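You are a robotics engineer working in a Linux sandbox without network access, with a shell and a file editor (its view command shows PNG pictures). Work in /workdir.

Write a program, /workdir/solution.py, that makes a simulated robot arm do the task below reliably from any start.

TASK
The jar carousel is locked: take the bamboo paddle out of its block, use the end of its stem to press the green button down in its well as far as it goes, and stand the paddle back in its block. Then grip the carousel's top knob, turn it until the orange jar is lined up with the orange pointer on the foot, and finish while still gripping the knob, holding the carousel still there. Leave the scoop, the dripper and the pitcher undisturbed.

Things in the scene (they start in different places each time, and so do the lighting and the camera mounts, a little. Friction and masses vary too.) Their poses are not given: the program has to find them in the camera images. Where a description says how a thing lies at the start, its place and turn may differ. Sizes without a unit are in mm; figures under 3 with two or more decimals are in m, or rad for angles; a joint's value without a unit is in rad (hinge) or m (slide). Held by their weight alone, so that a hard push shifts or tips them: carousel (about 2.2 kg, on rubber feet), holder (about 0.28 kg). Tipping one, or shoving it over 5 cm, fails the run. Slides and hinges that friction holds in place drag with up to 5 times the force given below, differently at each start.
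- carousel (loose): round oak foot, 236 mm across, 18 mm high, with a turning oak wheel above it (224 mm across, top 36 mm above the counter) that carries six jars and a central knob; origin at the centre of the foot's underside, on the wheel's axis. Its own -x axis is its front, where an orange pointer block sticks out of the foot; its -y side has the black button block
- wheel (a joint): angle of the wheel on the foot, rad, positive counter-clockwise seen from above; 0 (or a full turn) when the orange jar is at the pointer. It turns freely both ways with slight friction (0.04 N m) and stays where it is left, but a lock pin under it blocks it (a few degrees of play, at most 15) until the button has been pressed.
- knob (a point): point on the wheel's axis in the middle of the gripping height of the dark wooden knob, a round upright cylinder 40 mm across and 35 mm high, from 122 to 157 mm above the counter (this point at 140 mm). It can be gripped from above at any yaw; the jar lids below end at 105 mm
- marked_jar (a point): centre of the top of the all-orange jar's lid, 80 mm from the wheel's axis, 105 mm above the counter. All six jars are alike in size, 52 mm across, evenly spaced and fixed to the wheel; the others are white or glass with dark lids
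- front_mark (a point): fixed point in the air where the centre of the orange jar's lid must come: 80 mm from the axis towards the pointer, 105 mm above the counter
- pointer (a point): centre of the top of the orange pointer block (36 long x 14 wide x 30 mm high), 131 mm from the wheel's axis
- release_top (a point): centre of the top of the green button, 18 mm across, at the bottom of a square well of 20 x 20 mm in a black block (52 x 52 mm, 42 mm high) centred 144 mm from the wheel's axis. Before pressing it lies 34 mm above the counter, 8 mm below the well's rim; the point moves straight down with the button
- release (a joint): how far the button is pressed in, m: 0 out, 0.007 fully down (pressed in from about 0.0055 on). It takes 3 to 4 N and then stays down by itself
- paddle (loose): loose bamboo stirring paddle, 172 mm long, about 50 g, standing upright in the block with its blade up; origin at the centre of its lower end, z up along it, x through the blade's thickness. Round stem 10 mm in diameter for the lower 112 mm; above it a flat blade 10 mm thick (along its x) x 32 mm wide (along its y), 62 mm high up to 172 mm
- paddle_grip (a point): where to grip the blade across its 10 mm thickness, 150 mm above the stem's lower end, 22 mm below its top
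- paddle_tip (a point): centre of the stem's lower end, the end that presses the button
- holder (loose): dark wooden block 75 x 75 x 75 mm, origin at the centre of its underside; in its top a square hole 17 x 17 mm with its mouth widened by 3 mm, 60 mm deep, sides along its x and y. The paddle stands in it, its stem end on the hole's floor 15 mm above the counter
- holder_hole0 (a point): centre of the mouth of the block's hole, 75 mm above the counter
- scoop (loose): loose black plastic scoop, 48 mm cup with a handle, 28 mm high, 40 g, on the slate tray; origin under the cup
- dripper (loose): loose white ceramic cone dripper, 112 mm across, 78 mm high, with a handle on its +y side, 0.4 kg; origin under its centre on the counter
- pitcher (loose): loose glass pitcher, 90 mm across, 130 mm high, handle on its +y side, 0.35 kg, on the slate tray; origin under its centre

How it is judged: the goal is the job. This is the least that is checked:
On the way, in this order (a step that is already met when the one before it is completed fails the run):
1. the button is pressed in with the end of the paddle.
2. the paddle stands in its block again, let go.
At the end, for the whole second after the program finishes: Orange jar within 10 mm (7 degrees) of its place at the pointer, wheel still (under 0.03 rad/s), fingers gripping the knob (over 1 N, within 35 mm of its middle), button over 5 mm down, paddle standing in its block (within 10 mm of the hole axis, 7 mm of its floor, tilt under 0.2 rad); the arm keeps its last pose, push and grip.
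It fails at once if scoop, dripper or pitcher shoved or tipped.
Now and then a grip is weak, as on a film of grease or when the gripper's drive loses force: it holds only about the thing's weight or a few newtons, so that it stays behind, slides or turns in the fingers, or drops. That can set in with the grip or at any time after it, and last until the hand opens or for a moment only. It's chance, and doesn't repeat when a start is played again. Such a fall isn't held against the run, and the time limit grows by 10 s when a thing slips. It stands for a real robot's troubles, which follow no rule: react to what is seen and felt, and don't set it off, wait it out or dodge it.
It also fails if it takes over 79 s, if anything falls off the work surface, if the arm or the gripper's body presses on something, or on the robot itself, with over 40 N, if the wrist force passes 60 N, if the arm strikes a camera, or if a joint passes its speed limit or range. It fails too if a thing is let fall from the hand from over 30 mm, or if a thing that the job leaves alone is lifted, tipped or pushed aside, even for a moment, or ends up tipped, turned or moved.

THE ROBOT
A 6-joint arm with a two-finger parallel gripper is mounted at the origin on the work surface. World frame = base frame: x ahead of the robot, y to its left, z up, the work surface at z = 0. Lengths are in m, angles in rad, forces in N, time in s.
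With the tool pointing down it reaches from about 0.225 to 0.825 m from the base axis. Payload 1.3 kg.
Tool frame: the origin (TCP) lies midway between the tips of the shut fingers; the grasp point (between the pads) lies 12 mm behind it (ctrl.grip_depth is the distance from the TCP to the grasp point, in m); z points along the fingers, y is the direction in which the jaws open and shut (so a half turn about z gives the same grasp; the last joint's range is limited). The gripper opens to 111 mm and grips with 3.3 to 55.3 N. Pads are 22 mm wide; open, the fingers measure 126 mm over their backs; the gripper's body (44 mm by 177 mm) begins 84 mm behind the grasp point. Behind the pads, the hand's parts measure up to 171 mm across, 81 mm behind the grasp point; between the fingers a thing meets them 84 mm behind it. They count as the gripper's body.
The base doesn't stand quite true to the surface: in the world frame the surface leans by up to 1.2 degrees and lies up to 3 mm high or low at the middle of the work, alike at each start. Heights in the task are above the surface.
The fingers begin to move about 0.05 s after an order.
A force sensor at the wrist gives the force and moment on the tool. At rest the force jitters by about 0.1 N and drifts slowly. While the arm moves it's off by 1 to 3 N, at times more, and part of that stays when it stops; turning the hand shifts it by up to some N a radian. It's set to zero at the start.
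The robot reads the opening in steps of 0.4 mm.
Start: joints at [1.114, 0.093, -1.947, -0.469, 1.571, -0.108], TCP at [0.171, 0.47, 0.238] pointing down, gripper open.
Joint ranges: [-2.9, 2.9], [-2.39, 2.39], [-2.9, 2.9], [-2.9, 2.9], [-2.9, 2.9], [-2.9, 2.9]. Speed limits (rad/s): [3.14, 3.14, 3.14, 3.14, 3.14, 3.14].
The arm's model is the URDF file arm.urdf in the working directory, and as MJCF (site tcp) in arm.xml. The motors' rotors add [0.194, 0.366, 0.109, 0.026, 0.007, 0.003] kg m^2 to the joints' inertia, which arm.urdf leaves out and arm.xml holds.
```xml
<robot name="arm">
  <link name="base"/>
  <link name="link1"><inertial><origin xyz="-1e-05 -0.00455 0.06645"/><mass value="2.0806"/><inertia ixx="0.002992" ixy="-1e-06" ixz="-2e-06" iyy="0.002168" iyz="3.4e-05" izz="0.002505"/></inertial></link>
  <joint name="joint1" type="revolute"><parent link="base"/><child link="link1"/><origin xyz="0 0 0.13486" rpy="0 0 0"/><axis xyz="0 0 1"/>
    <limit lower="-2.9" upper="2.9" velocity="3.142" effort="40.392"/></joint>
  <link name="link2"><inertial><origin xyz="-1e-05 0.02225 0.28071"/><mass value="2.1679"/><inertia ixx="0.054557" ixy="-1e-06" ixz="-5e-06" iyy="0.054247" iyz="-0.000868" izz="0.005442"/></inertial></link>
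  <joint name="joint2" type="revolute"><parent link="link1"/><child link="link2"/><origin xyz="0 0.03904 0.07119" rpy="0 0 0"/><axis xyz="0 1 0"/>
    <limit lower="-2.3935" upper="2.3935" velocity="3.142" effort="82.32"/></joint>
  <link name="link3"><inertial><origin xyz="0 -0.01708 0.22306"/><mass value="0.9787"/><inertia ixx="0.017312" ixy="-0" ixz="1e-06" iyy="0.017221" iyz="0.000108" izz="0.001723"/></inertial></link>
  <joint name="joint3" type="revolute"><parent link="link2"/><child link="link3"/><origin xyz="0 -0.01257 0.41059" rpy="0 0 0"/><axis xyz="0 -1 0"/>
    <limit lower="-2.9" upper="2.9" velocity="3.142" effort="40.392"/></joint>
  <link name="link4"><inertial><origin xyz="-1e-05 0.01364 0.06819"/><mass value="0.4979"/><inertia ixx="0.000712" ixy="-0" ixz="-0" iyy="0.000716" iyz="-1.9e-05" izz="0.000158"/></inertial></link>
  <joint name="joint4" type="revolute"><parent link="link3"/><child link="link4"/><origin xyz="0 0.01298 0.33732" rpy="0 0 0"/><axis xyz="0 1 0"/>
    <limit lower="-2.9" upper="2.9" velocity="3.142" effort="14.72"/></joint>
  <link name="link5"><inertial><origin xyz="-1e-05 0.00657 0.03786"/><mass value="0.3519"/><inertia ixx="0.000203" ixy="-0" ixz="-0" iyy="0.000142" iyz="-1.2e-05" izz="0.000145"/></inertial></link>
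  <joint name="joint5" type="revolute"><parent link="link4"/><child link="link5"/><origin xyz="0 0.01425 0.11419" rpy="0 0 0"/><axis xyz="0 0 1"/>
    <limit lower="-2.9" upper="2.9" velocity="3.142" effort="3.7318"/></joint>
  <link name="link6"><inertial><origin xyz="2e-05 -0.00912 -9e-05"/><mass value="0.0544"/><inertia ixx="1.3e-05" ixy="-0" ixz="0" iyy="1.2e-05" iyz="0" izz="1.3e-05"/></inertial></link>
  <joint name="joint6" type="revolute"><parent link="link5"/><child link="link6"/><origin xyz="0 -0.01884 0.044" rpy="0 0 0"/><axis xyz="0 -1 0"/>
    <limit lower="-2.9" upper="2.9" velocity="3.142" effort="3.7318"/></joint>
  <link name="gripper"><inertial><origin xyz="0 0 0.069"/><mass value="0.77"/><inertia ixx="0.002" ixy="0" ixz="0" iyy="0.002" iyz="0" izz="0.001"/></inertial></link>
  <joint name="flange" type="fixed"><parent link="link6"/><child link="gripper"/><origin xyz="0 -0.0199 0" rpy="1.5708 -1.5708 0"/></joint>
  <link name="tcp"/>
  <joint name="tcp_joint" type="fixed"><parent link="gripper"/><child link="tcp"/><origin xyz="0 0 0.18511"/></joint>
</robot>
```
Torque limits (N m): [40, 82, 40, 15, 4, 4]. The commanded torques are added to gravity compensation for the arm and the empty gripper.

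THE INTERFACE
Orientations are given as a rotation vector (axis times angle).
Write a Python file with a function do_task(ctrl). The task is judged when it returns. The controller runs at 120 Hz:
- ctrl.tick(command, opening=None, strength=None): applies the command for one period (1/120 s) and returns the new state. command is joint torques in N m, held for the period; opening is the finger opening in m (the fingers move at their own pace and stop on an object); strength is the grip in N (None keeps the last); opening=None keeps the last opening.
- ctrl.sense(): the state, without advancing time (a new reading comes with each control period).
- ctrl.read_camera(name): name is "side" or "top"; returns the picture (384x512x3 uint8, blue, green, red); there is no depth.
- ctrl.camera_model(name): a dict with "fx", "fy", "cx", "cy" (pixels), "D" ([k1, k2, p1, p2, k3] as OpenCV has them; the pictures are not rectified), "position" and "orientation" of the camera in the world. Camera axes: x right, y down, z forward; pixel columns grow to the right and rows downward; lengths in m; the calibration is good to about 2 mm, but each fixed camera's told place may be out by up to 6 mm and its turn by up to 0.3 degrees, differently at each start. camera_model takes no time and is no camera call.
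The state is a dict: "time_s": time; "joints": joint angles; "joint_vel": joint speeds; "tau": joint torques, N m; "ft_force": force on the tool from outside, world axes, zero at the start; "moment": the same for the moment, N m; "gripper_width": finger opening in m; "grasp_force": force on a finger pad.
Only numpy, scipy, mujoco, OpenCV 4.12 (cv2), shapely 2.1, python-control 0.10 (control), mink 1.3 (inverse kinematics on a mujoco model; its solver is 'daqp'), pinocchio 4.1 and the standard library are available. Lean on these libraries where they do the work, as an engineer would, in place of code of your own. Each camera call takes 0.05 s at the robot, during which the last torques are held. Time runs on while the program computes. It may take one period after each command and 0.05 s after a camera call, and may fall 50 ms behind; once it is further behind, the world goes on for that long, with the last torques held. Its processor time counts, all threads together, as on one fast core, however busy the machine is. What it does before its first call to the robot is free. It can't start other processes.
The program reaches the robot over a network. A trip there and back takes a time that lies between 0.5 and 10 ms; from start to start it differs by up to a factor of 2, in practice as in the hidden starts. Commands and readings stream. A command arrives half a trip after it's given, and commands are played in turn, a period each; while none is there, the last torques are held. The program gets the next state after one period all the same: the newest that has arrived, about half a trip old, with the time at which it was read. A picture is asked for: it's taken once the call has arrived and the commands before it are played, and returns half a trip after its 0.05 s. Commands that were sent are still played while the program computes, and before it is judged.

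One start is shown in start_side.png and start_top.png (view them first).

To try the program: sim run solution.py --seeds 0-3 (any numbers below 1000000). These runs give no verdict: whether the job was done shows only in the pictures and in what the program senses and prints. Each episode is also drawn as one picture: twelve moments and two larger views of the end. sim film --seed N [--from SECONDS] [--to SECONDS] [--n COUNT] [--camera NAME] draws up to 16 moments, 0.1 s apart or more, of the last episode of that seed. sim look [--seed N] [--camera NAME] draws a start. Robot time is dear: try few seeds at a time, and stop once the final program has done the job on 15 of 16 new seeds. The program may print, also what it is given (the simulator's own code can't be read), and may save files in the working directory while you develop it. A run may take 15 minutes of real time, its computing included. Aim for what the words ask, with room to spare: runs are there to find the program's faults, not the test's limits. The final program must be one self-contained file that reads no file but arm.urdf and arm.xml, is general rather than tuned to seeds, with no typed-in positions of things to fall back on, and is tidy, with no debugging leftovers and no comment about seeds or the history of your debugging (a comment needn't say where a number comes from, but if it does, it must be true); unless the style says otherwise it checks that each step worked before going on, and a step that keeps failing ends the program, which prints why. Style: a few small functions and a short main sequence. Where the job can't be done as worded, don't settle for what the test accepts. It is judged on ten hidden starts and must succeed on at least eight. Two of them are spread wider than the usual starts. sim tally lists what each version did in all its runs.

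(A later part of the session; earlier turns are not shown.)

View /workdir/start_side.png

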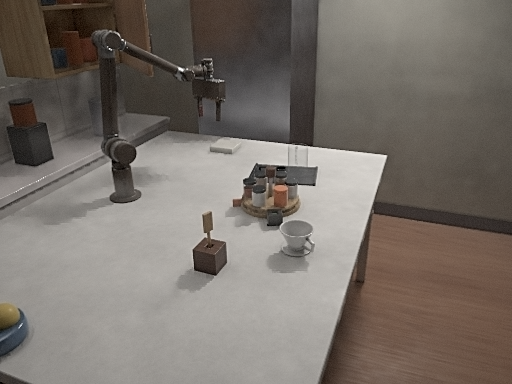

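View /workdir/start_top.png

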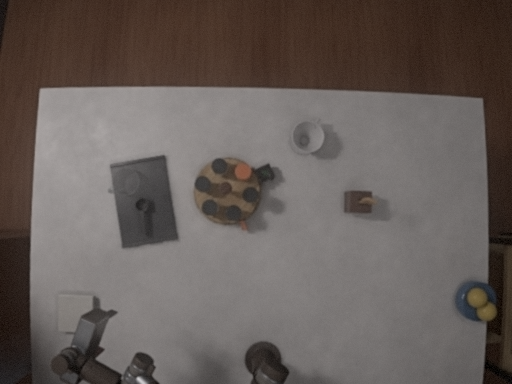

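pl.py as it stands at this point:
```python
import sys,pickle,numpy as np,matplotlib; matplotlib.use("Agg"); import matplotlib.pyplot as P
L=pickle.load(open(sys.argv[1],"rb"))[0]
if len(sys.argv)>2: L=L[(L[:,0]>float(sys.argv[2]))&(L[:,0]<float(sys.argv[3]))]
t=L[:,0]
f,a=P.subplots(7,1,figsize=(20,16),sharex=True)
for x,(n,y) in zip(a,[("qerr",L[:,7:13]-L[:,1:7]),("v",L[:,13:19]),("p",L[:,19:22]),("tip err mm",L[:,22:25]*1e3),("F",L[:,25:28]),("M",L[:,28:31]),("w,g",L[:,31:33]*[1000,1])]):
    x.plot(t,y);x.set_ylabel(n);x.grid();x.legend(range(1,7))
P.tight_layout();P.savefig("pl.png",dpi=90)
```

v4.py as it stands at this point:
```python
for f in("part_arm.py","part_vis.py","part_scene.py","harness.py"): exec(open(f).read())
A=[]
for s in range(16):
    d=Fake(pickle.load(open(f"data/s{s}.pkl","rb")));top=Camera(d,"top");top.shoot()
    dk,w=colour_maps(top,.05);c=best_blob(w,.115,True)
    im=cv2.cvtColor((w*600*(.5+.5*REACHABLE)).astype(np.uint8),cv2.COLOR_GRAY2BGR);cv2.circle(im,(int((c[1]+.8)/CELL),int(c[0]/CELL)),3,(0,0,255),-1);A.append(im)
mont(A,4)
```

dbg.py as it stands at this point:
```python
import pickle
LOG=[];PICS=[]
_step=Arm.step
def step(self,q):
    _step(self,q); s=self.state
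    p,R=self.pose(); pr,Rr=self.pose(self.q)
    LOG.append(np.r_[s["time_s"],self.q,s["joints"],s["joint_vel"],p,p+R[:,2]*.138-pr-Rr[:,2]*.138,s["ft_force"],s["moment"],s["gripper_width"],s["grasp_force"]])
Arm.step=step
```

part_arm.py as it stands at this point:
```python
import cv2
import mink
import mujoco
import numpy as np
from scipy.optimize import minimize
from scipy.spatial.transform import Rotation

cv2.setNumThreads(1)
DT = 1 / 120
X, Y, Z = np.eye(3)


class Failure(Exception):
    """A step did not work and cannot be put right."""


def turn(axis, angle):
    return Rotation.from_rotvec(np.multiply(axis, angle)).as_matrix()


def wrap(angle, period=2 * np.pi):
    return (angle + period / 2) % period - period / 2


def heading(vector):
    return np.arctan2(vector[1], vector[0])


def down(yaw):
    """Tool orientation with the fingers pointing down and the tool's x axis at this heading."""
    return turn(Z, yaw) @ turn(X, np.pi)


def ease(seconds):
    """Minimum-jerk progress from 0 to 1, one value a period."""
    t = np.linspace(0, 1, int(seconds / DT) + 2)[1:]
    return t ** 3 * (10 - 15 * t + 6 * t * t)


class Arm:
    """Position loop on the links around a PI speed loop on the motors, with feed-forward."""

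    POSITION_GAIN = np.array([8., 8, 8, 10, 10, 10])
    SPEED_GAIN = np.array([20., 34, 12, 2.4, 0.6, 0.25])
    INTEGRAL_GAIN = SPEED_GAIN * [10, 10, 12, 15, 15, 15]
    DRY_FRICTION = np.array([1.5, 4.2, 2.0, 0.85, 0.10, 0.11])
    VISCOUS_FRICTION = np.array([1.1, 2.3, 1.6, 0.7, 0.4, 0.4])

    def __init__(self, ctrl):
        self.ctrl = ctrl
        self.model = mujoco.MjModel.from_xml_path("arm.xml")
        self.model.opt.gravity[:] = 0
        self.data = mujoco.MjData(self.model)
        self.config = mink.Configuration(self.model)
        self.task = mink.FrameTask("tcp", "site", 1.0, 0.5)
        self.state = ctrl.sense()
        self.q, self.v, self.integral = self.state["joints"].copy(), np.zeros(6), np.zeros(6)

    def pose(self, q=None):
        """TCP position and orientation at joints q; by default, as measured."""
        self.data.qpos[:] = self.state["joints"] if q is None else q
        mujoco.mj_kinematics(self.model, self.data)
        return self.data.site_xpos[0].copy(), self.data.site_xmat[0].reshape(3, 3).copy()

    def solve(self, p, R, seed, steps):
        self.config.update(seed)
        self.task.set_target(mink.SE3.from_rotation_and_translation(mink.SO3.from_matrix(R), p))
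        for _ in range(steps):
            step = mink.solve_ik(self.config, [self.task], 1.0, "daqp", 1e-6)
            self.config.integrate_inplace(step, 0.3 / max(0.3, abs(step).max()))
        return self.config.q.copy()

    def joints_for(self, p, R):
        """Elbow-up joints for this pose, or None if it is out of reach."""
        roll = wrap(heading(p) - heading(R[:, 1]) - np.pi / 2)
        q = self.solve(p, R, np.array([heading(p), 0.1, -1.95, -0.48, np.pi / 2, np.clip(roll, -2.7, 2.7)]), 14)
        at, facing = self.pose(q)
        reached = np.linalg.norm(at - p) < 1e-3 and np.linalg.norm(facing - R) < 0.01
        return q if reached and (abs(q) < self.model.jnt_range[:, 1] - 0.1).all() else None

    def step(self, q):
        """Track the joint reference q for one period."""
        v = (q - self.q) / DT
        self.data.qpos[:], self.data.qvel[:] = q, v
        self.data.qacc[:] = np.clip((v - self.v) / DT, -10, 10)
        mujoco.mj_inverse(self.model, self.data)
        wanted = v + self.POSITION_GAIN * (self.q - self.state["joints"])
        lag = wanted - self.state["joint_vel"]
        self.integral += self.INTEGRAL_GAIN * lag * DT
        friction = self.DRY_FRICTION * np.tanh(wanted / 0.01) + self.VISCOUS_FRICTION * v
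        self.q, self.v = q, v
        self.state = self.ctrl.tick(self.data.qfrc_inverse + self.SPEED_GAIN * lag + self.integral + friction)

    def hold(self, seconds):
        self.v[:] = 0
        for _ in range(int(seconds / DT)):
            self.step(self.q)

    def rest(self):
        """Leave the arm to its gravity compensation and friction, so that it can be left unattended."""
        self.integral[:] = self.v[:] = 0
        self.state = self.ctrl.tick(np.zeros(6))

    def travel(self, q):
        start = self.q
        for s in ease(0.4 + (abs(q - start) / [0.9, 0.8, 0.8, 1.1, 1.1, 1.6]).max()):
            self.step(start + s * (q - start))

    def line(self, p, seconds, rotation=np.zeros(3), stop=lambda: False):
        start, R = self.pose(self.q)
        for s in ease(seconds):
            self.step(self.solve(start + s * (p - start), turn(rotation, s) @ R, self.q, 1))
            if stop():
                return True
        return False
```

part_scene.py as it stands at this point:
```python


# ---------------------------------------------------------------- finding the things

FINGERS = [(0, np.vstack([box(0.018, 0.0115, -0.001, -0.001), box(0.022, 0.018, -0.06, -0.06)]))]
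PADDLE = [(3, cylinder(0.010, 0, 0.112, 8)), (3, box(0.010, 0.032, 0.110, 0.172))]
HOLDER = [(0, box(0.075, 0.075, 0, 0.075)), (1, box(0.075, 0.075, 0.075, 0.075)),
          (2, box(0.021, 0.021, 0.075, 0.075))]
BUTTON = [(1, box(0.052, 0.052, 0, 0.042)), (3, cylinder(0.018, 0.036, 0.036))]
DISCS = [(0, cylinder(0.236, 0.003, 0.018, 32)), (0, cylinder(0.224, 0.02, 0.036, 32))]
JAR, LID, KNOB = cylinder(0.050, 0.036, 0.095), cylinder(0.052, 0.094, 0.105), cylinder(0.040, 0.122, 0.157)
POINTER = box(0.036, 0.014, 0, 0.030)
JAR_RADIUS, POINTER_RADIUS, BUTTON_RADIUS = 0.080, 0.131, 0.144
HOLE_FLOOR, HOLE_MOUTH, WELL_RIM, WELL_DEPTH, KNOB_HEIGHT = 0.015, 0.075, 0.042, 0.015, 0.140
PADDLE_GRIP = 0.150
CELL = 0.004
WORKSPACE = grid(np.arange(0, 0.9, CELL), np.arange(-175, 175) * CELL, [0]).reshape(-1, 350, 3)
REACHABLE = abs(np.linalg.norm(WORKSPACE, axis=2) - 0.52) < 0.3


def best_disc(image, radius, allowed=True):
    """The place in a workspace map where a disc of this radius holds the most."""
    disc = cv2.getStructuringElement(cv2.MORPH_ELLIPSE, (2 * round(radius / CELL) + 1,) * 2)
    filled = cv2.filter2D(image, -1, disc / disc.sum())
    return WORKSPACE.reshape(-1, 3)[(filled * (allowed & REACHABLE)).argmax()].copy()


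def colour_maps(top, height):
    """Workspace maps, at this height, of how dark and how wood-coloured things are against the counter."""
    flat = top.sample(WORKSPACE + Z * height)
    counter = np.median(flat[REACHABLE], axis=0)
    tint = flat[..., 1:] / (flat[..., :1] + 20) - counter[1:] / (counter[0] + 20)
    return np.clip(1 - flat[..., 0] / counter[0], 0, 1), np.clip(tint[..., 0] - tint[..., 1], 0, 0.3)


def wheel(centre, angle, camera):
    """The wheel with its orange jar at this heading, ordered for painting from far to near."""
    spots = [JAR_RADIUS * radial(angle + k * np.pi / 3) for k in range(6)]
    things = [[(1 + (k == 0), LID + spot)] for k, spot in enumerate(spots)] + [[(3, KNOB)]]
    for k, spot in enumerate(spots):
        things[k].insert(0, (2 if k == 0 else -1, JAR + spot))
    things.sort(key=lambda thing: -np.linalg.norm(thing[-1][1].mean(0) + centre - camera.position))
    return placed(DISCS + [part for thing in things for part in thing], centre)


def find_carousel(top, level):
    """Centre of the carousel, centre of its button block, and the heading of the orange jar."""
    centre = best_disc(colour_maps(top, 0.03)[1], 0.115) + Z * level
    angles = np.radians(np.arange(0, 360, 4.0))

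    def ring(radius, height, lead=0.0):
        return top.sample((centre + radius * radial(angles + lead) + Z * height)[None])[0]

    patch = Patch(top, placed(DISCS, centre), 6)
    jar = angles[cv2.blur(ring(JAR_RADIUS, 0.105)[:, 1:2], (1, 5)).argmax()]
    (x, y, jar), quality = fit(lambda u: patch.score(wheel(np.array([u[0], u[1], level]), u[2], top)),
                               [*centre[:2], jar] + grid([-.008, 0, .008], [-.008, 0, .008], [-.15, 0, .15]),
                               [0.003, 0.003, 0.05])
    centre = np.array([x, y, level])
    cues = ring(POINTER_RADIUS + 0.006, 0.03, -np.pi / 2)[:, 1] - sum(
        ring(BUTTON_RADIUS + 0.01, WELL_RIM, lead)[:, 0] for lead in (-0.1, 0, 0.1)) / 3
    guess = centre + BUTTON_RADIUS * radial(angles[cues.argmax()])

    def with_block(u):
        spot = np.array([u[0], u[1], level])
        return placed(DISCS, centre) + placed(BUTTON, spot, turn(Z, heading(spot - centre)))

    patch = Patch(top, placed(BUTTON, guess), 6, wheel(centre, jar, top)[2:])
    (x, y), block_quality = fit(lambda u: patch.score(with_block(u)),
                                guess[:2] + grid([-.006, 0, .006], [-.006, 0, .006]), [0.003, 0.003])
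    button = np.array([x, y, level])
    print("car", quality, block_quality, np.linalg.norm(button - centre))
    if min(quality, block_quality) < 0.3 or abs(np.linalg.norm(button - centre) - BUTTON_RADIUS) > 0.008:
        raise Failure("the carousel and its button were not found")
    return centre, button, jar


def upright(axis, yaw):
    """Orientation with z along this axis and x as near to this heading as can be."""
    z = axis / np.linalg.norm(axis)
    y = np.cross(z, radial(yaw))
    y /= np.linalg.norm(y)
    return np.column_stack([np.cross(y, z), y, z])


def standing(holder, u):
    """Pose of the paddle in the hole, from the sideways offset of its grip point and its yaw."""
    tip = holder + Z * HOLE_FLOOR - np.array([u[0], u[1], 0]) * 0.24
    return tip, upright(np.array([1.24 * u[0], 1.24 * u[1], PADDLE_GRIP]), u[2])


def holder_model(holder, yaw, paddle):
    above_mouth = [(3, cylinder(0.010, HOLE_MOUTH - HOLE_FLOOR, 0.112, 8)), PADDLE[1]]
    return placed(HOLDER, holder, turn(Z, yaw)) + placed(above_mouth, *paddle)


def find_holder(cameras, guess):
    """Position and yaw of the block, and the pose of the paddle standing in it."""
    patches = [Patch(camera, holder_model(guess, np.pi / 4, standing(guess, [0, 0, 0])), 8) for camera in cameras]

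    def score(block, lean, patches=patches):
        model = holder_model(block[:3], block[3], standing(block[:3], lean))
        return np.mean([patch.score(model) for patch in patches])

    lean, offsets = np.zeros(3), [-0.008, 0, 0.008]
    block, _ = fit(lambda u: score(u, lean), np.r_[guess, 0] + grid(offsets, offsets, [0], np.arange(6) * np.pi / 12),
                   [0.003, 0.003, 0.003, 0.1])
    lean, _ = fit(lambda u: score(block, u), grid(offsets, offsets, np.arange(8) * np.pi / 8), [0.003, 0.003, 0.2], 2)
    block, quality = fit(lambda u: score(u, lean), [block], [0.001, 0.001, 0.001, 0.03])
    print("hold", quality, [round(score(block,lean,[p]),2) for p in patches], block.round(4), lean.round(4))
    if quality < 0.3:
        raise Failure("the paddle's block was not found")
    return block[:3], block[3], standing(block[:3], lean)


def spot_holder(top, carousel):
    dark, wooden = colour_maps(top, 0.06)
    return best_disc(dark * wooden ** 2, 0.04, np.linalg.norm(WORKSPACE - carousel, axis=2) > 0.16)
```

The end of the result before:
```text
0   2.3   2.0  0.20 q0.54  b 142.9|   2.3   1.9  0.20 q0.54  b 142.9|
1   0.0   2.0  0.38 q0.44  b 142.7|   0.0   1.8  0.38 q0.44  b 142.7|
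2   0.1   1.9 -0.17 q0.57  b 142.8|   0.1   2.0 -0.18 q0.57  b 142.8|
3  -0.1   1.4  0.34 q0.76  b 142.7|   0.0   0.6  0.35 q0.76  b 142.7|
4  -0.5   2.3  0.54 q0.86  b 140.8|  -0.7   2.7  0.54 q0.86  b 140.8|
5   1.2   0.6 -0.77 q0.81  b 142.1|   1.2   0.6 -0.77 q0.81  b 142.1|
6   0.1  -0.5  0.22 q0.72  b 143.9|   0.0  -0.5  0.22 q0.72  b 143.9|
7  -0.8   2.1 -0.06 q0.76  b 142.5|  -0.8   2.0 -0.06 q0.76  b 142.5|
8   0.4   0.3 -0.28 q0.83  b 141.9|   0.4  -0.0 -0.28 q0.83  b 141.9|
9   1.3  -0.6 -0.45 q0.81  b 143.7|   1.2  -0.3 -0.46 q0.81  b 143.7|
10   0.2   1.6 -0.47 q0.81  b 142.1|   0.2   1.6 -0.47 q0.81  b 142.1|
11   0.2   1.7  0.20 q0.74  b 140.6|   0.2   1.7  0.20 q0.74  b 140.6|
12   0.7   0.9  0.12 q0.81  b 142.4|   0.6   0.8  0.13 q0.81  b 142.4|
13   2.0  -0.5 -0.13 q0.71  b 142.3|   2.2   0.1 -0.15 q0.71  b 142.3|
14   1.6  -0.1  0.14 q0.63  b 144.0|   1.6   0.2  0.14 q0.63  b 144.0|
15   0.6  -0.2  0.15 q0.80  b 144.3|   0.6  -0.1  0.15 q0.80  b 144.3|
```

```bash
cd /workdir; python - <<'E'
s=open("part_arm.py").read()
s=s[:s.index("    def step(self")]+'''    def step(self, q):
        """Track the joint reference q for one period."""
        v = (q - self.q) / DT
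        self.data.qpos[:], self.data.qvel[:] = q, v
        self.data.qacc[:] = np.clip((v - self.v) / DT, -10, 10)
        mujoco.mj_inverse(self.model, self.data)
        jacobian = np.zeros((3, 6))
        mujoco.mj_jacSite(self.model, self.data, jacobian, None, 0)
        wanted = v + self.POSITION_GAIN * (self.q - self.state["joints"])
        lag = wanted - self.state["joint_vel"]
        self.integral += self.INTEGRAL_GAIN * lag * DT
        friction = self.DRY_FRICTION * np.tanh(wanted / 0.01) + self.VISCOUS_FRICTION * v
        self.q, self.v = q, v
        self.send(self.data.qfrc_inverse + self.SPEED_GAIN * lag + self.integral + friction - self.push * jacobian[2])

    def send(self, torque):
        self.state = self.ctrl.tick(torque, self.opening, self.strength)
        self.wrench += 0.25 * (np.r_[self.state["ft_force"], self.state["moment"]] - self.wrench)

    def hold(self, seconds):
        self.v[:] = 0
        for _ in range(int(seconds / DT)):
            self.step(self.q)

    def rest(self):
        """Leave the arm to its gravity compensation and friction, so that it can stand unattended."""
        self.integral[:] = self.v[:] = 0
        self.send(np.zeros(6))

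    def tare(self, seconds=0.25):
        """Settle, and return the wrist sensor's present offset."""
        readings = []
        for _ in range(int(seconds / DT)):
            self.hold(1.5 * DT)
            readings.append(self.wrench.copy())
        return np.mean(readings[len(readings) // 2:], axis=0)

    def nearest(self, p, orientations):
        """Of these orientations, the reachable one that takes the least joint motion."""
        options = [(R, self.joints_for(p, R)) for R in orientations]
        options = [(abs(q - self.q).sum(), i, R) for i, (R, q) in enumerate(options) if q is not None]
        if not options:
            raise Failure(f"{p.round(3)} is out of reach")
        return min(options)[2]

    def travel(self, p, R):
        """Move the TCP in a straight line, turning the hand the way the joints' ranges allow."""
        first, last, start = self.q, self.joints_for(p, R), self.pose(self.q)[0]
        if last is None:
            raise Failure(f"{p.round(3)} is out of reach")
        seconds = max(np.linalg.norm(p - start) / 0.4, *(abs(last - first) / [0.9, 0.8, 0.8, 1.1, 1.1, 1.3]))
        for s in ease(0.45 + seconds):
            self.step(self.solve(start + s * (p - start), self.pose(first + s * (last - first))[1], self.q, 1))

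    def shift(self, offset, seconds):
        start, R = self.pose(self.q)
        for s in ease(seconds):
            self.step(self.solve(start + s * offset, R, self.q, 1))

    def feel(self, distance, speed, force):
        """Go down until something pushes back with this force. Returns the TCP's height then, or None."""
        zero, (p, R), gone, height = self.tare(), self.pose(self.q), 0.0, None
        for tick in range(int(distance / speed / DT) + 120):
            load = self.wrench[2] - zero[2]
            if load > force:
                height = self.pose()[0][2]
                break
            if p[2] - self.pose()[0][2] > distance:
                break
            self.push = 0.7 * max(load - 2, 0)
            gone += min(speed, 0.15 * tick * DT, 0.008 if load > 3 else speed) * DT
            self.step(self.solve(p - Z * gone, R, self.q, 1))
        self.push = 0.0
        self.q = self.solve(np.r_[p[:2], self.pose()[0][2]], R, self.q, 2)
        self.rest()
        return height

    def fingers(self, opening, strength=None):
        """Order an opening and wait until the fingers have stopped; returns their width."""
        self.opening, self.strength = opening, strength
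        self.hold(0.15)
        for _ in range(20):
            before = self.state["gripper_width"]
            self.hold(0.1)
            if abs(self.state["gripper_width"] - before) < 0.0005:
                break
        return self.state["gripper_width"]
'''
s=s.replace('''np.zeros(6), np.zeros(6)
''','''np.zeros(6), np.zeros(6)
        self.wrench, self.push = np.zeros(6), 0.0
        self.opening = self.strength = None
''')
open("part_arm.py","w").write(s)

s=open("part_scene.py").read()
a=s.index("def find_holder");b=s.index("def spot_holder")
s=s[:a]+'''def find_holder(cameras, guess):
    """Position and yaw of the paddle's block."""
    patches = [Patch(camera, placed(HOLDER, guess, turn(Z, np.pi / 4)), 8) for camera in cameras]

    def score(u):
        return np.mean([patch.score(holder_model(u[:3], u[3], standing(u[:3], np.zeros(3)))) for patch in patches])

    offsets = [-0.007, 0, 0.007]
    guesses = np.r_[guess, 0] + grid(offsets, offsets, offsets, np.arange(6) * np.pi / 12)
    block, quality = fit(score, guesses, [0.003, 0.003, 0.003, 0.1], 2)
    print("holder", quality, block.round(4))
    if quality < 0.2:
        raise Failure("the paddle's block was not found")
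    return block[:3], block[3]


def find_standing(cameras, holder, yaw):
    """Pose of the paddle if it stands in its block, else None."""
    patches = [Patch(camera, placed(PADDLE[1:], holder + Z * HOLE_FLOOR), 9, tinted=True) for camera in cameras]

    def score(model):
        return np.mean([patch.score(model) for patch in patches])

    offsets = [-0.01, 0, 0.01]
    lean, quality = fit(lambda u: score(holder_model(holder, yaw, standing(holder, u))) - 100 * u[:2] @ u[:2],
                        grid(offsets, offsets, np.arange(8) * np.pi / 8), [0.003, 0.003, 0.2], 2)
    gain = quality - score(placed(HOLDER, holder, turn(Z, yaw)))
    print("standing", lean.round(4), quality, gain)
    return standing(holder, lean) if gain > 0.1 and np.linalg.norm(lean[:2]) < 0.024 else None


'''+s[b:]
open("part_scene.py","w").write(s)
E
cat > part_task.py <<'E'


# ---------------------------------------------------------------- the job

HALF_TURN = turn(Z, np.pi)
STAGE_HEIGHT, CARRY_HEIGHT = 0.24, 0.125
NUDGES = [np.zeros(3)] + [0.006 * radial(k * np.pi / 3) for k in (0, 3, 1, 4, 2, 5)]


class Slipped(Exception):
    """The paddle is not held as it should be."""


class Job:
    def __init__(self, ctrl):
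        self.arm, self.grip_depth = Arm(ctrl), ctrl.grip_depth
        self.top, self.side = self.cameras = Camera(ctrl, "top"), Camera(ctrl, "side")

    def look(self, *cameras):
        self.arm.rest()
        for camera in cameras or self.cameras:
            camera.shoot()
        self.arm.rest()

    def clear_stage(self, near):
        """A place in the air, close to the work, with bare counter behind it in both pictures."""
        def cost(p):
            views = [(self.top, p, p), (self.side, p + Z * 0.04, p - Z * 0.15)]
            clutter = [Patch(camera, [(0, np.array(ends))], 14).seen[0][1].std() for camera, *ends in views]
            return sum(clutter) + 4 * np.linalg.norm(p - near)

        spots = [r * radial(heading(near) + a) + Z * STAGE_HEIGHT
                 for r, a in grid(np.arange(0.38, 0.5, 0.03), np.arange(-0.6, 0.31, 0.1))]
        return min(spots, key=cost)

    def finger_offset(self, camera):
        """How many pixels the shut fingertips lie from where the camera's told pose puts them."""
        p, R = self.arm.pose()
        patch = Patch(camera, [(0, np.array([p, p - R[:, 2] * 0.012]))], 9)
        model, across = placed(FINGERS, p, R), camera.R[:, :2] * (p - camera.position) @ camera.R[:, 2] if 0 else None
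        per_pixel = camera.R[:, :2] * ((p - camera.position) @ camera.R[:, 2]) / camera.focal
        u, quality = fit(lambda u: patch.score(placed(FINGERS, p + per_pixel @ u, R)),
                         grid(*[np.arange(-4.5, 5, 1.5)] * 2), [1, 1])
        print("fingers", camera.name, u.round(2), quality)
        if quality < 0.3:
            raise Failure(f"the {camera.name} camera does not show the fingertips")
        return camera.project(p + per_pixel @ u) - camera.project(p)

    def calibrate(self):
        """Show the fingertips to the cameras, tilted one way and the other, and correct their aim."""
        self.arm.opening, offsets = 0.0, []
        for tilt in (0.9, -0.9):
            R = turn(Z, heading(self.side.position - self.stage)) @ turn(Y, tilt) @ down(0)
            self.arm.travel(self.stage, self.arm.nearest(self.stage, [R, R @ HALF_TURN]))
            self.arm.hold(0.2)
            self.look()
            offsets.append(self.finger_offset(self.top))
        self.top.centre += np.mean(offsets, axis=0)
        self.side.centre += self.finger_offset(self.side)

    def survey(self):
        self.look()
        self.bare = [camera.picture for camera in self.cameras]
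        centre, button, _ = find_carousel(self.top, 0.0)
        self.stage = self.clear_stage((button + spot_holder(self.top, centre)) / 2)
        self.calibrate()
        self.top.picture, self.side.picture = self.bare
        self.holder, self.holder_yaw = find_holder(self.cameras, spot_holder(self.top, centre))
        self.centre, self.button, self.jar = find_carousel(self.top, self.holder[2] / 2)
        print("stage", self.stage, "centre", self.centre, "button", self.button)
        paddle = find_standing(self.cameras, self.holder, self.holder_yaw)
        if paddle is None:
            raise Failure("the paddle was not found in its block")
        return paddle

    # ---- the paddle

    def take(self, paddle):
        """Grip the standing paddle's blade from above and draw it out."""
        arm, (tip, axes) = self.arm, paddle
        p = tip + axes[:, 2] * PADDLE_GRIP - Z * self.grip_depth
        yaw = heading(axes[:, 1])
        arm.opening = 0.045
        arm.travel(p + Z * 0.07, arm.nearest(p, [down(yaw), down(yaw + np.pi)]))
        arm.shift(-Z * 0.07, 0.9)
        arm.hold(0.15)
        width = arm.fingers(0.0, 45)
        print("take", width, arm.state["grasp_force"], arm.state["time_s"])
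        arm.shift(Z * (CARRY_HEIGHT - HOLE_FLOOR), 1.3)

    def in_hand(self, u):
        """The paddle's pose in the tool frame, from its sideways shift, slide and swing between the pads."""
        R = turn(Y, u[2]) @ down(np.pi / 2)
        return X * u[0] - Z * self.grip_depth - R[:, 2] * (PADDLE_GRIP + u[1]), R

    def inspect(self):
        """Show the held paddle to the side camera and measure how it sits between the pads."""
        arm = self.arm
        if arm.state["gripper_width"] < 0.005:
            raise Slipped("the paddle is not in the hand")
        self.carry_yaw = heading(self.side.position - self.stage) + np.pi / 2
        arm.travel(np.r_[self.stage[:2], CARRY_HEIGHT + PADDLE_GRIP - self.grip_depth], down(self.carry_yaw))
        arm.hold(0.2)
        self.look(self.side)
        p, R = arm.pose()

        def model(u):
            return placed(placed(PADDLE, *self.in_hand(u)) + placed(FINGERS, Y * 0), p, R)

        reach = sum((model([0, 0.03, swing])[:1] for swing in (-0.3, 0.3)), [])
        patch = Patch(self.side, reach, 4, tinted=True)
        u, quality = fit(lambda u: patch.score(model(u)), grid([0], np.arange(-0.05, 0.03, 0.01), np.arange(-0.3, 0.31, 0.03)),
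                         [0.002, 0.004, 0.02], 2)
        print("inspect", u.round(4), quality, self.in_hand(u)[0].round(4), arm.state["time_s"])
        if quality < 0.2 or arm.state["gripper_width"] < 0.005:
            raise Slipped("the paddle is not in the hand")
        self.held = u

    def carry(self, spot, height):
        """Bring the upright paddle's end over this spot, then down to this height above it."""
        R = down(self.carry_yaw) @ turn(Y, -self.held[2])
        self.tip = R @ self.in_hand(self.held)[0]
        self.arm.travel(spot + Z * CARRY_HEIGHT - self.tip, R)
        self.arm.shift(Z * (height - CARRY_HEIGHT), 0.4 + 6 * (CARRY_HEIGHT - height))

    def tip_to(self, point, seconds):
        self.arm.shift(point - self.tip - self.arm.pose(self.arm.q)[0], seconds)

    def press(self):
        """Press the button home, then prove it by feeling how far above that depth the well's rim is."""
        arm, above = self.arm, WELL_RIM + 0.009
        rim_spot = self.button + 0.018 * radial(heading(self.button - self.centre))
        self.carry(self.button, above)
        for nudge in NUDGES:
            bottom = arm.feel(0.009 + WELL_DEPTH + 0.009, 0.018, 26)
            print("bottom", bottom and bottom + self.tip[2], (arm.pose()[0] + arm.pose()[1] @ self.in_hand(self.held)[0] - self.button).round(4), arm.state["time_s"])
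            self.tip_to(self.button + nudge + Z * above, 0.6)
            self.tip_to(rim_spot + Z * above, 0.5)
            rim = arm.feel(0.02, 0.012, 4)
            print("rim", rim and rim + self.tip[2])
            self.tip_to(rim_spot + Z * CARRY_HEIGHT, 0.9)
            return

    def put_back(self):
        arm, above = self.arm, HOLE_MOUTH + 0.01
        self.carry(self.holder, above)
        floor = arm.feel(above - HOLE_FLOOR + 0.006, 0.04, 5)
        print("floor", floor and floor + self.tip[2] - self.holder[2], arm.state["time_s"])
        arm.fingers(0.045)
        arm.shift(Z * 0.09, 0.8)

    # ---- the knob

    def turn_knob(self):
        arm = self.arm
        goal = heading(self.button - self.centre) - np.pi / 2
        angle = wrap(goal - self.jar)
        p = self.centre + Z * (KNOB_HEIGHT - self.grip_depth)
        arm.opening = 0.07
        arm.travel(p + Z * 0.08, down(heading(p) - angle / 2))
        self.look()
        find_standing(self.cameras, self.holder, self.holder_yaw)
        arm.shift(-Z * 0.08, 1.0)
        zero = arm.tare()
        print("knob", arm.fingers(0.0, 20), (arm.tare() - zero).round(2), (arm.pose()[0]-p).round(4), angle, arm.state["time_s"])
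        p, R = arm.pose(arm.q)
        for s in ease(1 + abs(angle) * 1.2):
            arm.step(arm.solve(p, turn(Z, s * angle) @ R, arm.q, 1))
        arm.hold(0.5)
        self.look()


def do_task(ctrl):
    job = Job(ctrl)
    job.take(job.survey())
    job.inspect()
    job.press()
    job.inspect()
    job.put_back()
    job.turn_knob()
E
cat > dbg.py <<'E'

import pickle, os, traceback
LOG=[];PICS=[]
_send=Arm.send
def send(self,u):
    _send(self,u); s=self.state
    p,R=self.pose(); pr,Rr=self.pose(self.q)
    LOG.append(np.r_[s["time_s"],self.q,s["joints"],s["joint_vel"],p,p+R[:,2]*.138-pr-Rr[:,2]*.138,s["ft_force"],s["moment"],s["gripper_width"],s["grasp_force"]])
Arm.send=send
_look=Job.look
def look(self,*c):
    global JOB; JOB=self
    _look(self,*c); PICS.append((self.arm.state,[c.picture for c in self.cameras]))
Job.look=look
_do=do_task
def do_task(ctrl):
    try: _do(ctrl)
    except Exception: print(traceback.format_exc())
    finally:
        tag="%d"%(abs(ctrl.camera_model("top")["position"][0])*1e6%1e4); print("log",tag)
        pickle.dump((np.array(LOG),[(s,[p.astype(np.float16) for p in P]) for s,P in PICS],{n+"_m":ctrl.camera_model(n) for n in("top","side")},[c.centre for c in JOB.cameras],{k:v for k,v in vars(JOB).items() if isinstance(v,(np.ndarray,float))}),open(f"data/r{tag}.pkl","wb"))
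E
cat part_arm.py part_vis.py part_scene.py part_task.py dbg.py > dev.py; sim run dev.py --seeds 0-1
```

```text
seed 0: ran (38.13 s, 1.07 s of it while the program computed)
  peaks (forces smoothed over 0.04 s; joint_speed as a share of its limit): {'wrist_N': 28.08, 'joint_speed': 0.61}
  printed:
    car 0.5251816369919029 0.5444591373676053 0.14306896915861425
    fingers top [-0.64 -1.32] 0.9382279811613342
    fingers top [-0.55 -1.33] 0.9046929846372718
    fingers side [-0.22 -0.88] 0.8339932872363058
    holder 0.7544246414058815 [ 0.624  -0.2565  0.0046 -0.0379]
    car 0.5189742370416127 0.5492001461167076 0.14283045571463296
    stage [ 0.43321473 -0.18227726  0.24      ] centre [0.54445935 0.14979981 0.0023247 ] button [0.56828732 0.00897096 0.0023247 ]
    standing [0.0021 0.0019 0.1978] 0.5280894115986113 0.3527764159222193
    take 0.009639 44.97013986110687 10.5667
    inspect [0.0004 0.0007 0.0015] 0.8139052989716469 [0.0007 0.     0.1392] 14.15
    bottom 0.02904659309522012 [ 0.004  -0.0001  0.0268] 18.3
    rim 0.04478303579667295
    inspect [0.0001 0.0005 0.0036] 0.8363302078306205 [0.0007 0.     0.139 ] 22.9167
    floor 0.015198689977142688 27.2083
    standing [2.3000e-03 1.0000e-03 2.1552e+00] 0.5294826145084115 0.3005488852188621
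    knob 0.039627 [-8.3  -2.23  7.95 -0.34  2.    0.07] [-0.0005 -0.      0.0006] -2.273588000578439 32.3667
    log 1128
seed 1: ran (37.1 s, 1.09 s of it while the program computed)
  peaks (forces smoothed over 0.04 s; joint_speed as a share of its limit): {'wrist_N': 26.97, 'joint_speed': 0.59}
  printed:
    car 0.3591294071632894 0.7040714479424727 0.14254689994071199
    fingers top [-2.78  1.17] 0.9362271405315753
    fingers top [-2.98  1.39] 0.9356632221433722
    fingers side [0.63 0.63] 0.8504603412772621
    holder 0.37272689943381565 [ 0.5886 -0.2105  0.0027  0.4462]
    car 0.35404572343801416 0.7012281261830062 0.1433978926955222
    stage [ 0.37659971 -0.16208843  0.24      ] centre [0.56543596 0.06739926 0.00133977] button [ 0.63046408 -0.06040645  0.00133977]
    standing [-0.0004  0.002   0.3705] 0.435584760119805 0.26060104154095143
    take 0.009639 44.894734025001526 10.6917
    inspect [ 0.001  -0.0013  0.0015] 0.7801254272865006 [0.0012 0.     0.1372] 14.225
    bottom 0.030074760618312074 [ 0.0035 -0.0014  0.0288] 18.6083
    rim 0.04585076178161521
    inspect [ 0.0012 -0.0015 -0.0025] 0.7760173696816839 [0.0008 0.     0.137 ] 23.3333
    floor 0.017170833414696874 27.5333
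    standing [4.1000e-03 1.8000e-03 2.1913e+00] 0.43407589840921834 0.25655355370966093
    knob 0.039627 [-4.39 -0.31  3.91 -0.01  0.85  0.02] [0.0001 0.0004 0.0007] -1.3756128224095736 32.3667
    log 3631
seed 0 drawn, picture: /workdir/pics/film_22_0.png
seed 1 drawn, picture: /workdir/pics/film_22_1.png
2 run
```

```bash
cd /workdir; python pl.py data/r1128.pkl 8 40
```

View /workdir/pl.png

View /workdir/pics/film_22_0.png

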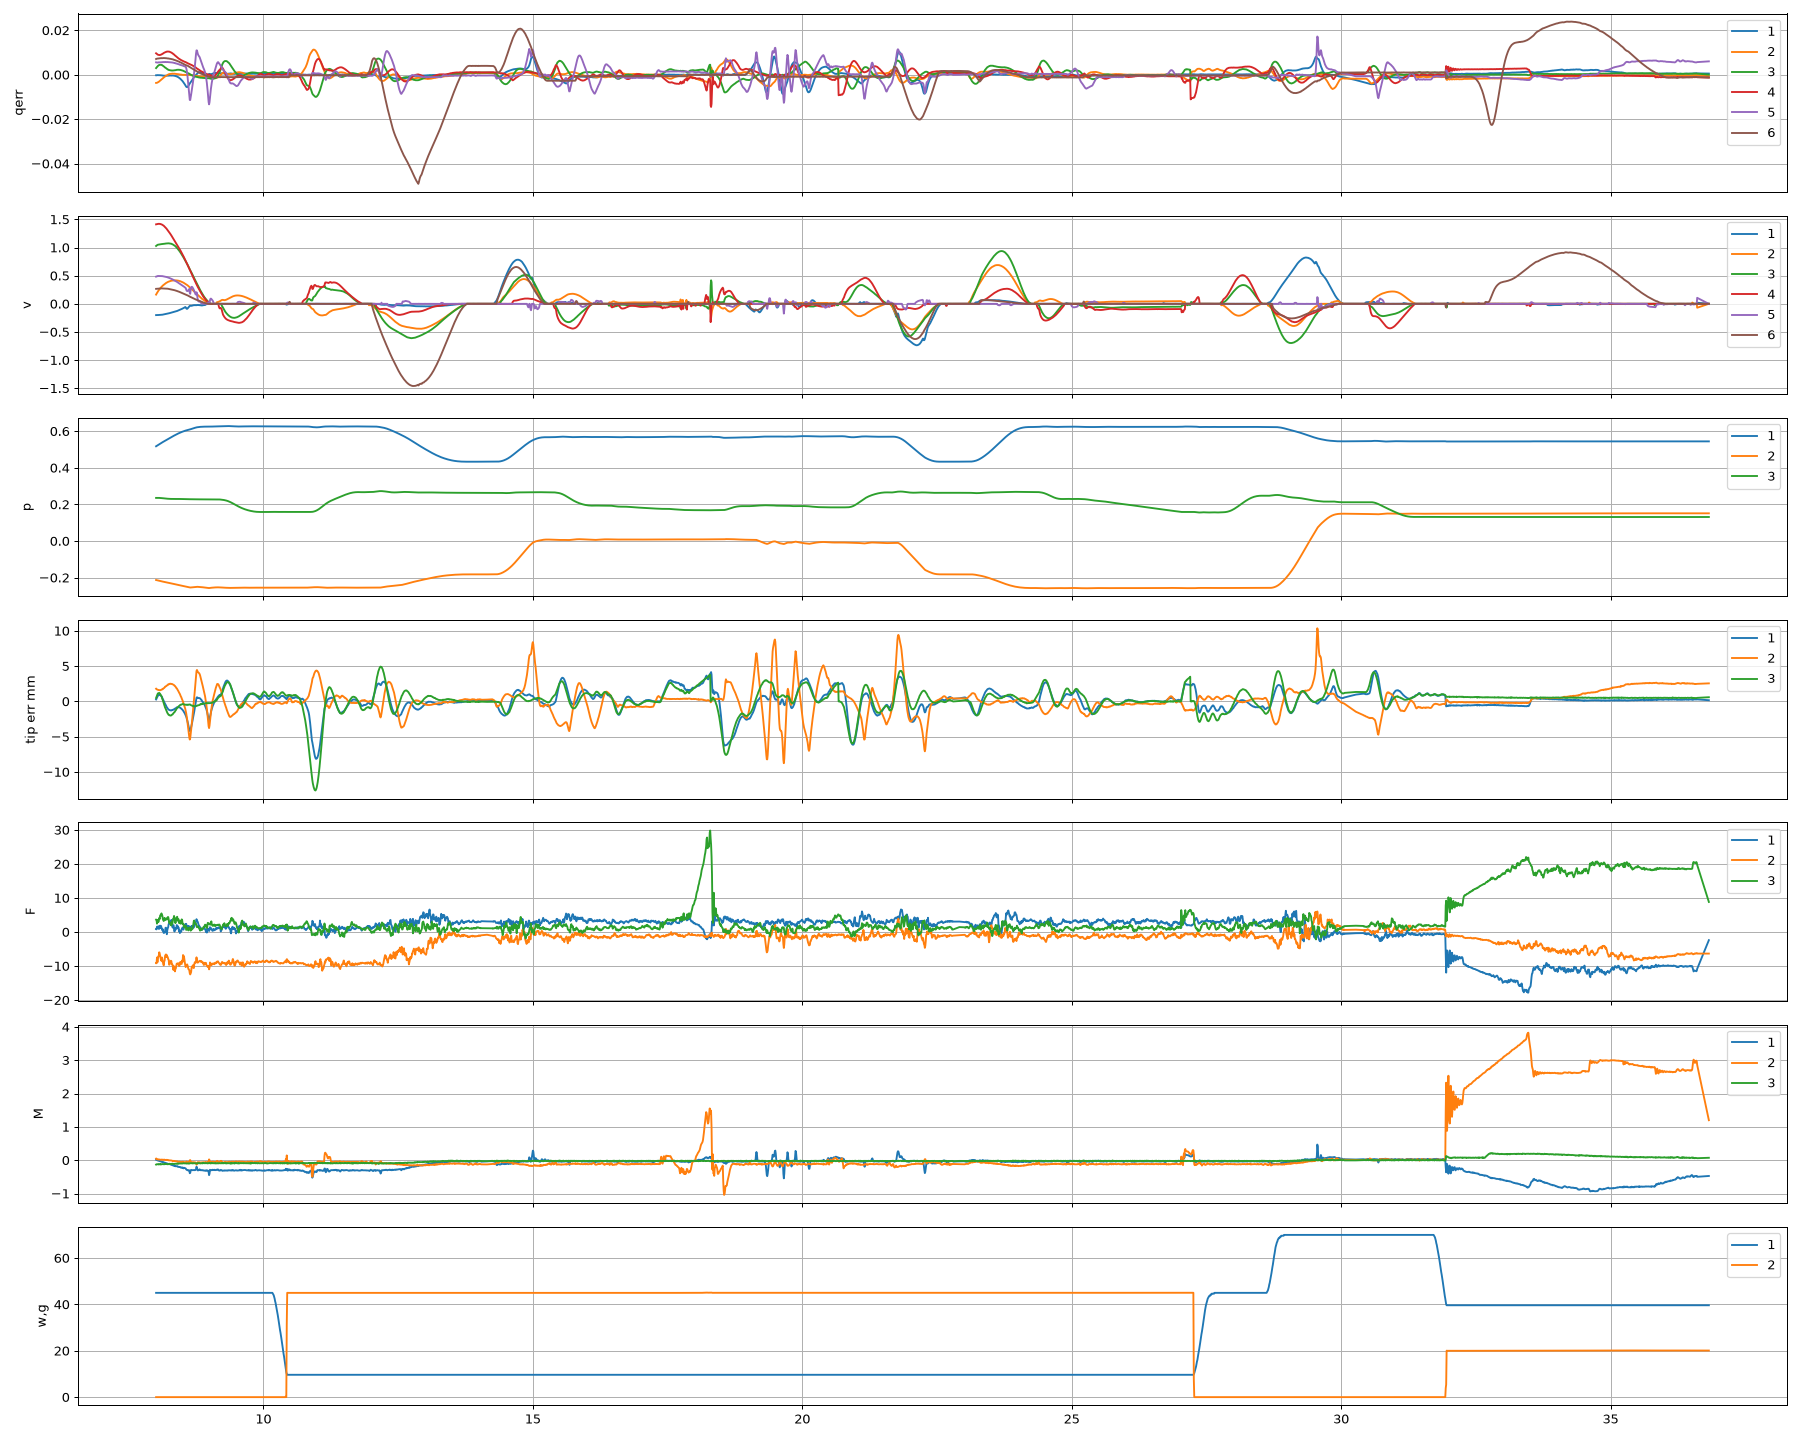

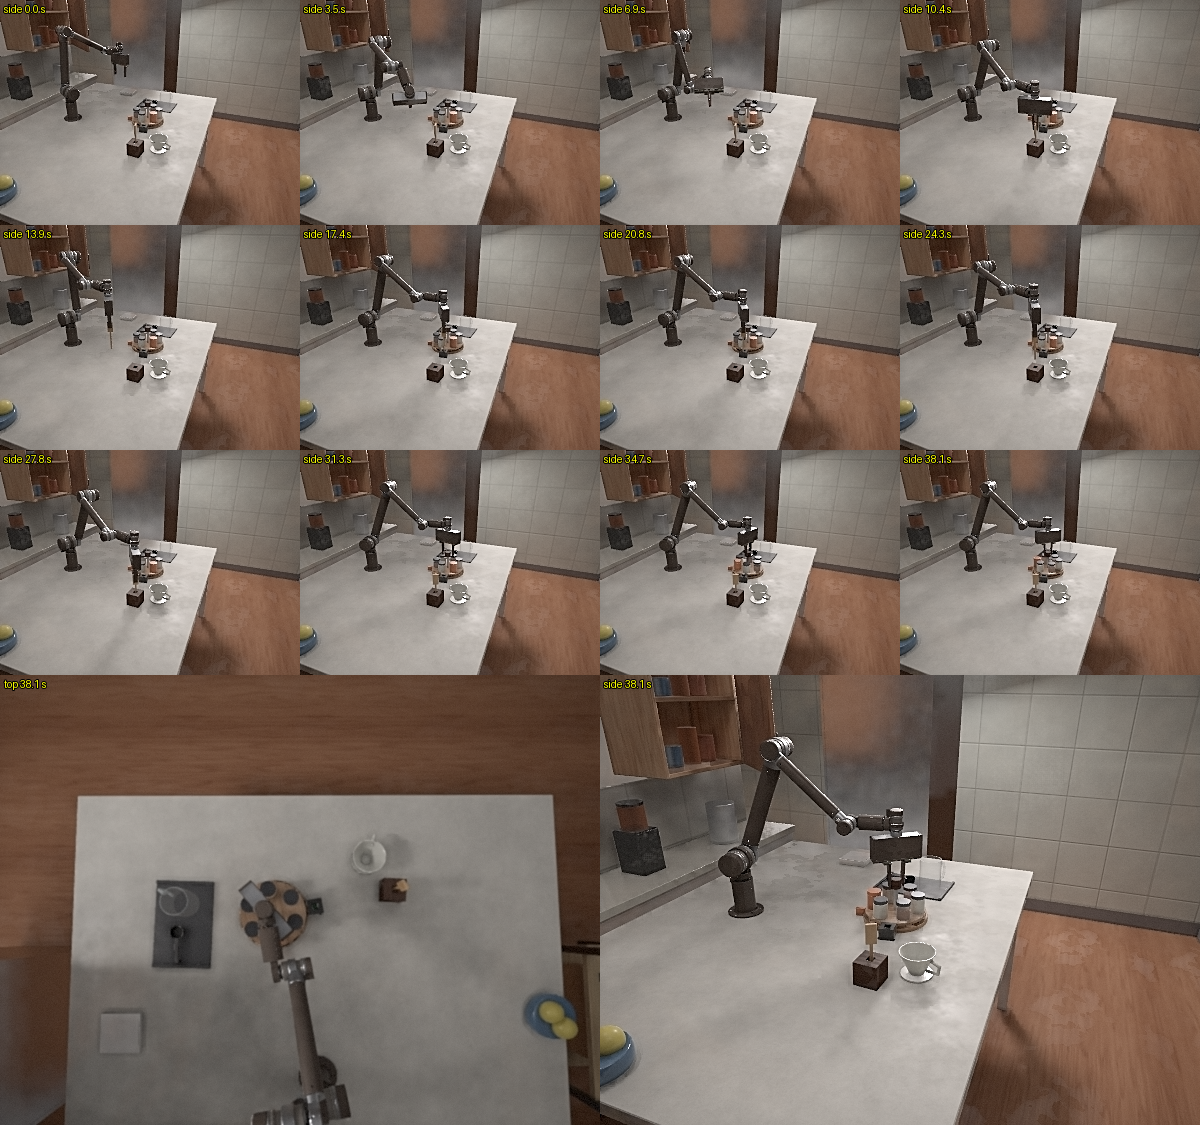

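```bash
cd /workdir; cat > t4.py <<'E'
import pickle
LOG=[]
_send=Arm.send
def send(self,u):
    _send(self,u); s=self.state
    p,R=self.pose(); pr,Rr=self.pose(self.q)
    LOG.append(np.r_[s["time_s"],self.q,s["joints"],s["joint_vel"],p,p+R[:,2]*.138-pr-Rr[:,2]*.138,u[:3],u[3:],s["gripper_width"],s["grasp_force"]])
Arm.send=send
def do_task(ctrl):
    a=Arm(ctrl); p=np.array([.6,-.03,.26]); a.travel(p,down(.5))
    for kp,kv,ki,fr in [([8,8,8,10,10,10],[20,34,12,2.4,.6,.25],[10,10,12,15,15,15],[1.5,4.2,2,.85,.1,.11]),
                        ([8,10,10,12,10,10],[35,60,22,3.5,.9,.25],[4,5,6,8,8,15],[1.5,5,2.4,.95,.1,.11]),
                        ([5,8,8,10,6,10],[35,70,26,4,1.0,.25],[8,10,12,15,15,15],[1.5,5,2.4,.95,.1,.11]),
                        ([5,12,12,14,6,10],[45,90,32,5,1.3,.25],[3,4,4,6,6,15],[1.5,5,2.4,.95,.1,.11])]:
        a.POSITION_GAIN=np.array(kp);a.SPEED_GAIN=np.array(kv);a.INTEGRAL_GAIN=a.SPEED_GAIN*ki;a.DRY_FRICTION=np.array(fr)
        a.rest();n=len(LOG)
        a.shift(-Z*.07,.9);a.hold(.6);a.shift(Z*.11,1.3);a.hold(.4);a.shift(-Y*.018,.6);a.hold(.6);a.travel(p+[-.15,-.2,.04],down(.5));a.hold(.4);a.travel(p,down(.5));a.hold(.6)
        e=np.array(LOG[n:])[:,22:25]*1e3;print(a.state["time_s"],e.std(0).round(2),abs(e).max(0).round(1))
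    pickle.dump((np.array(LOG),),open("data/p4.pkl","wb"))
E
cat part_arm.py t4.py > p4.py; sim run p4.py --seeds 0; python pl.py data/p4.pkl
```

View /workdir/pl.png

```text
seed 0: ran (33.62 s)
  peaks (forces smoothed over 0.04 s; joint_speed as a share of its limit): {'wrist_N': 3.06, 'joint_speed': 0.42}
  printed:
    9.65 [1.63 2.48 2.08] [ 7.9 10.3 10.8]
    17.2083 [0.94 2.26 1.13] [ 4.7 10.3  6.1]
    24.7667 [0.93 2.55 0.94] [ 5.1 10.9  5.3]
    32.325 [0.79 2.66 0.79] [ 4.8 10.8  3.8]
seed 0 drawn, picture: /workdir/pics/film_23_0.png
1 run
```

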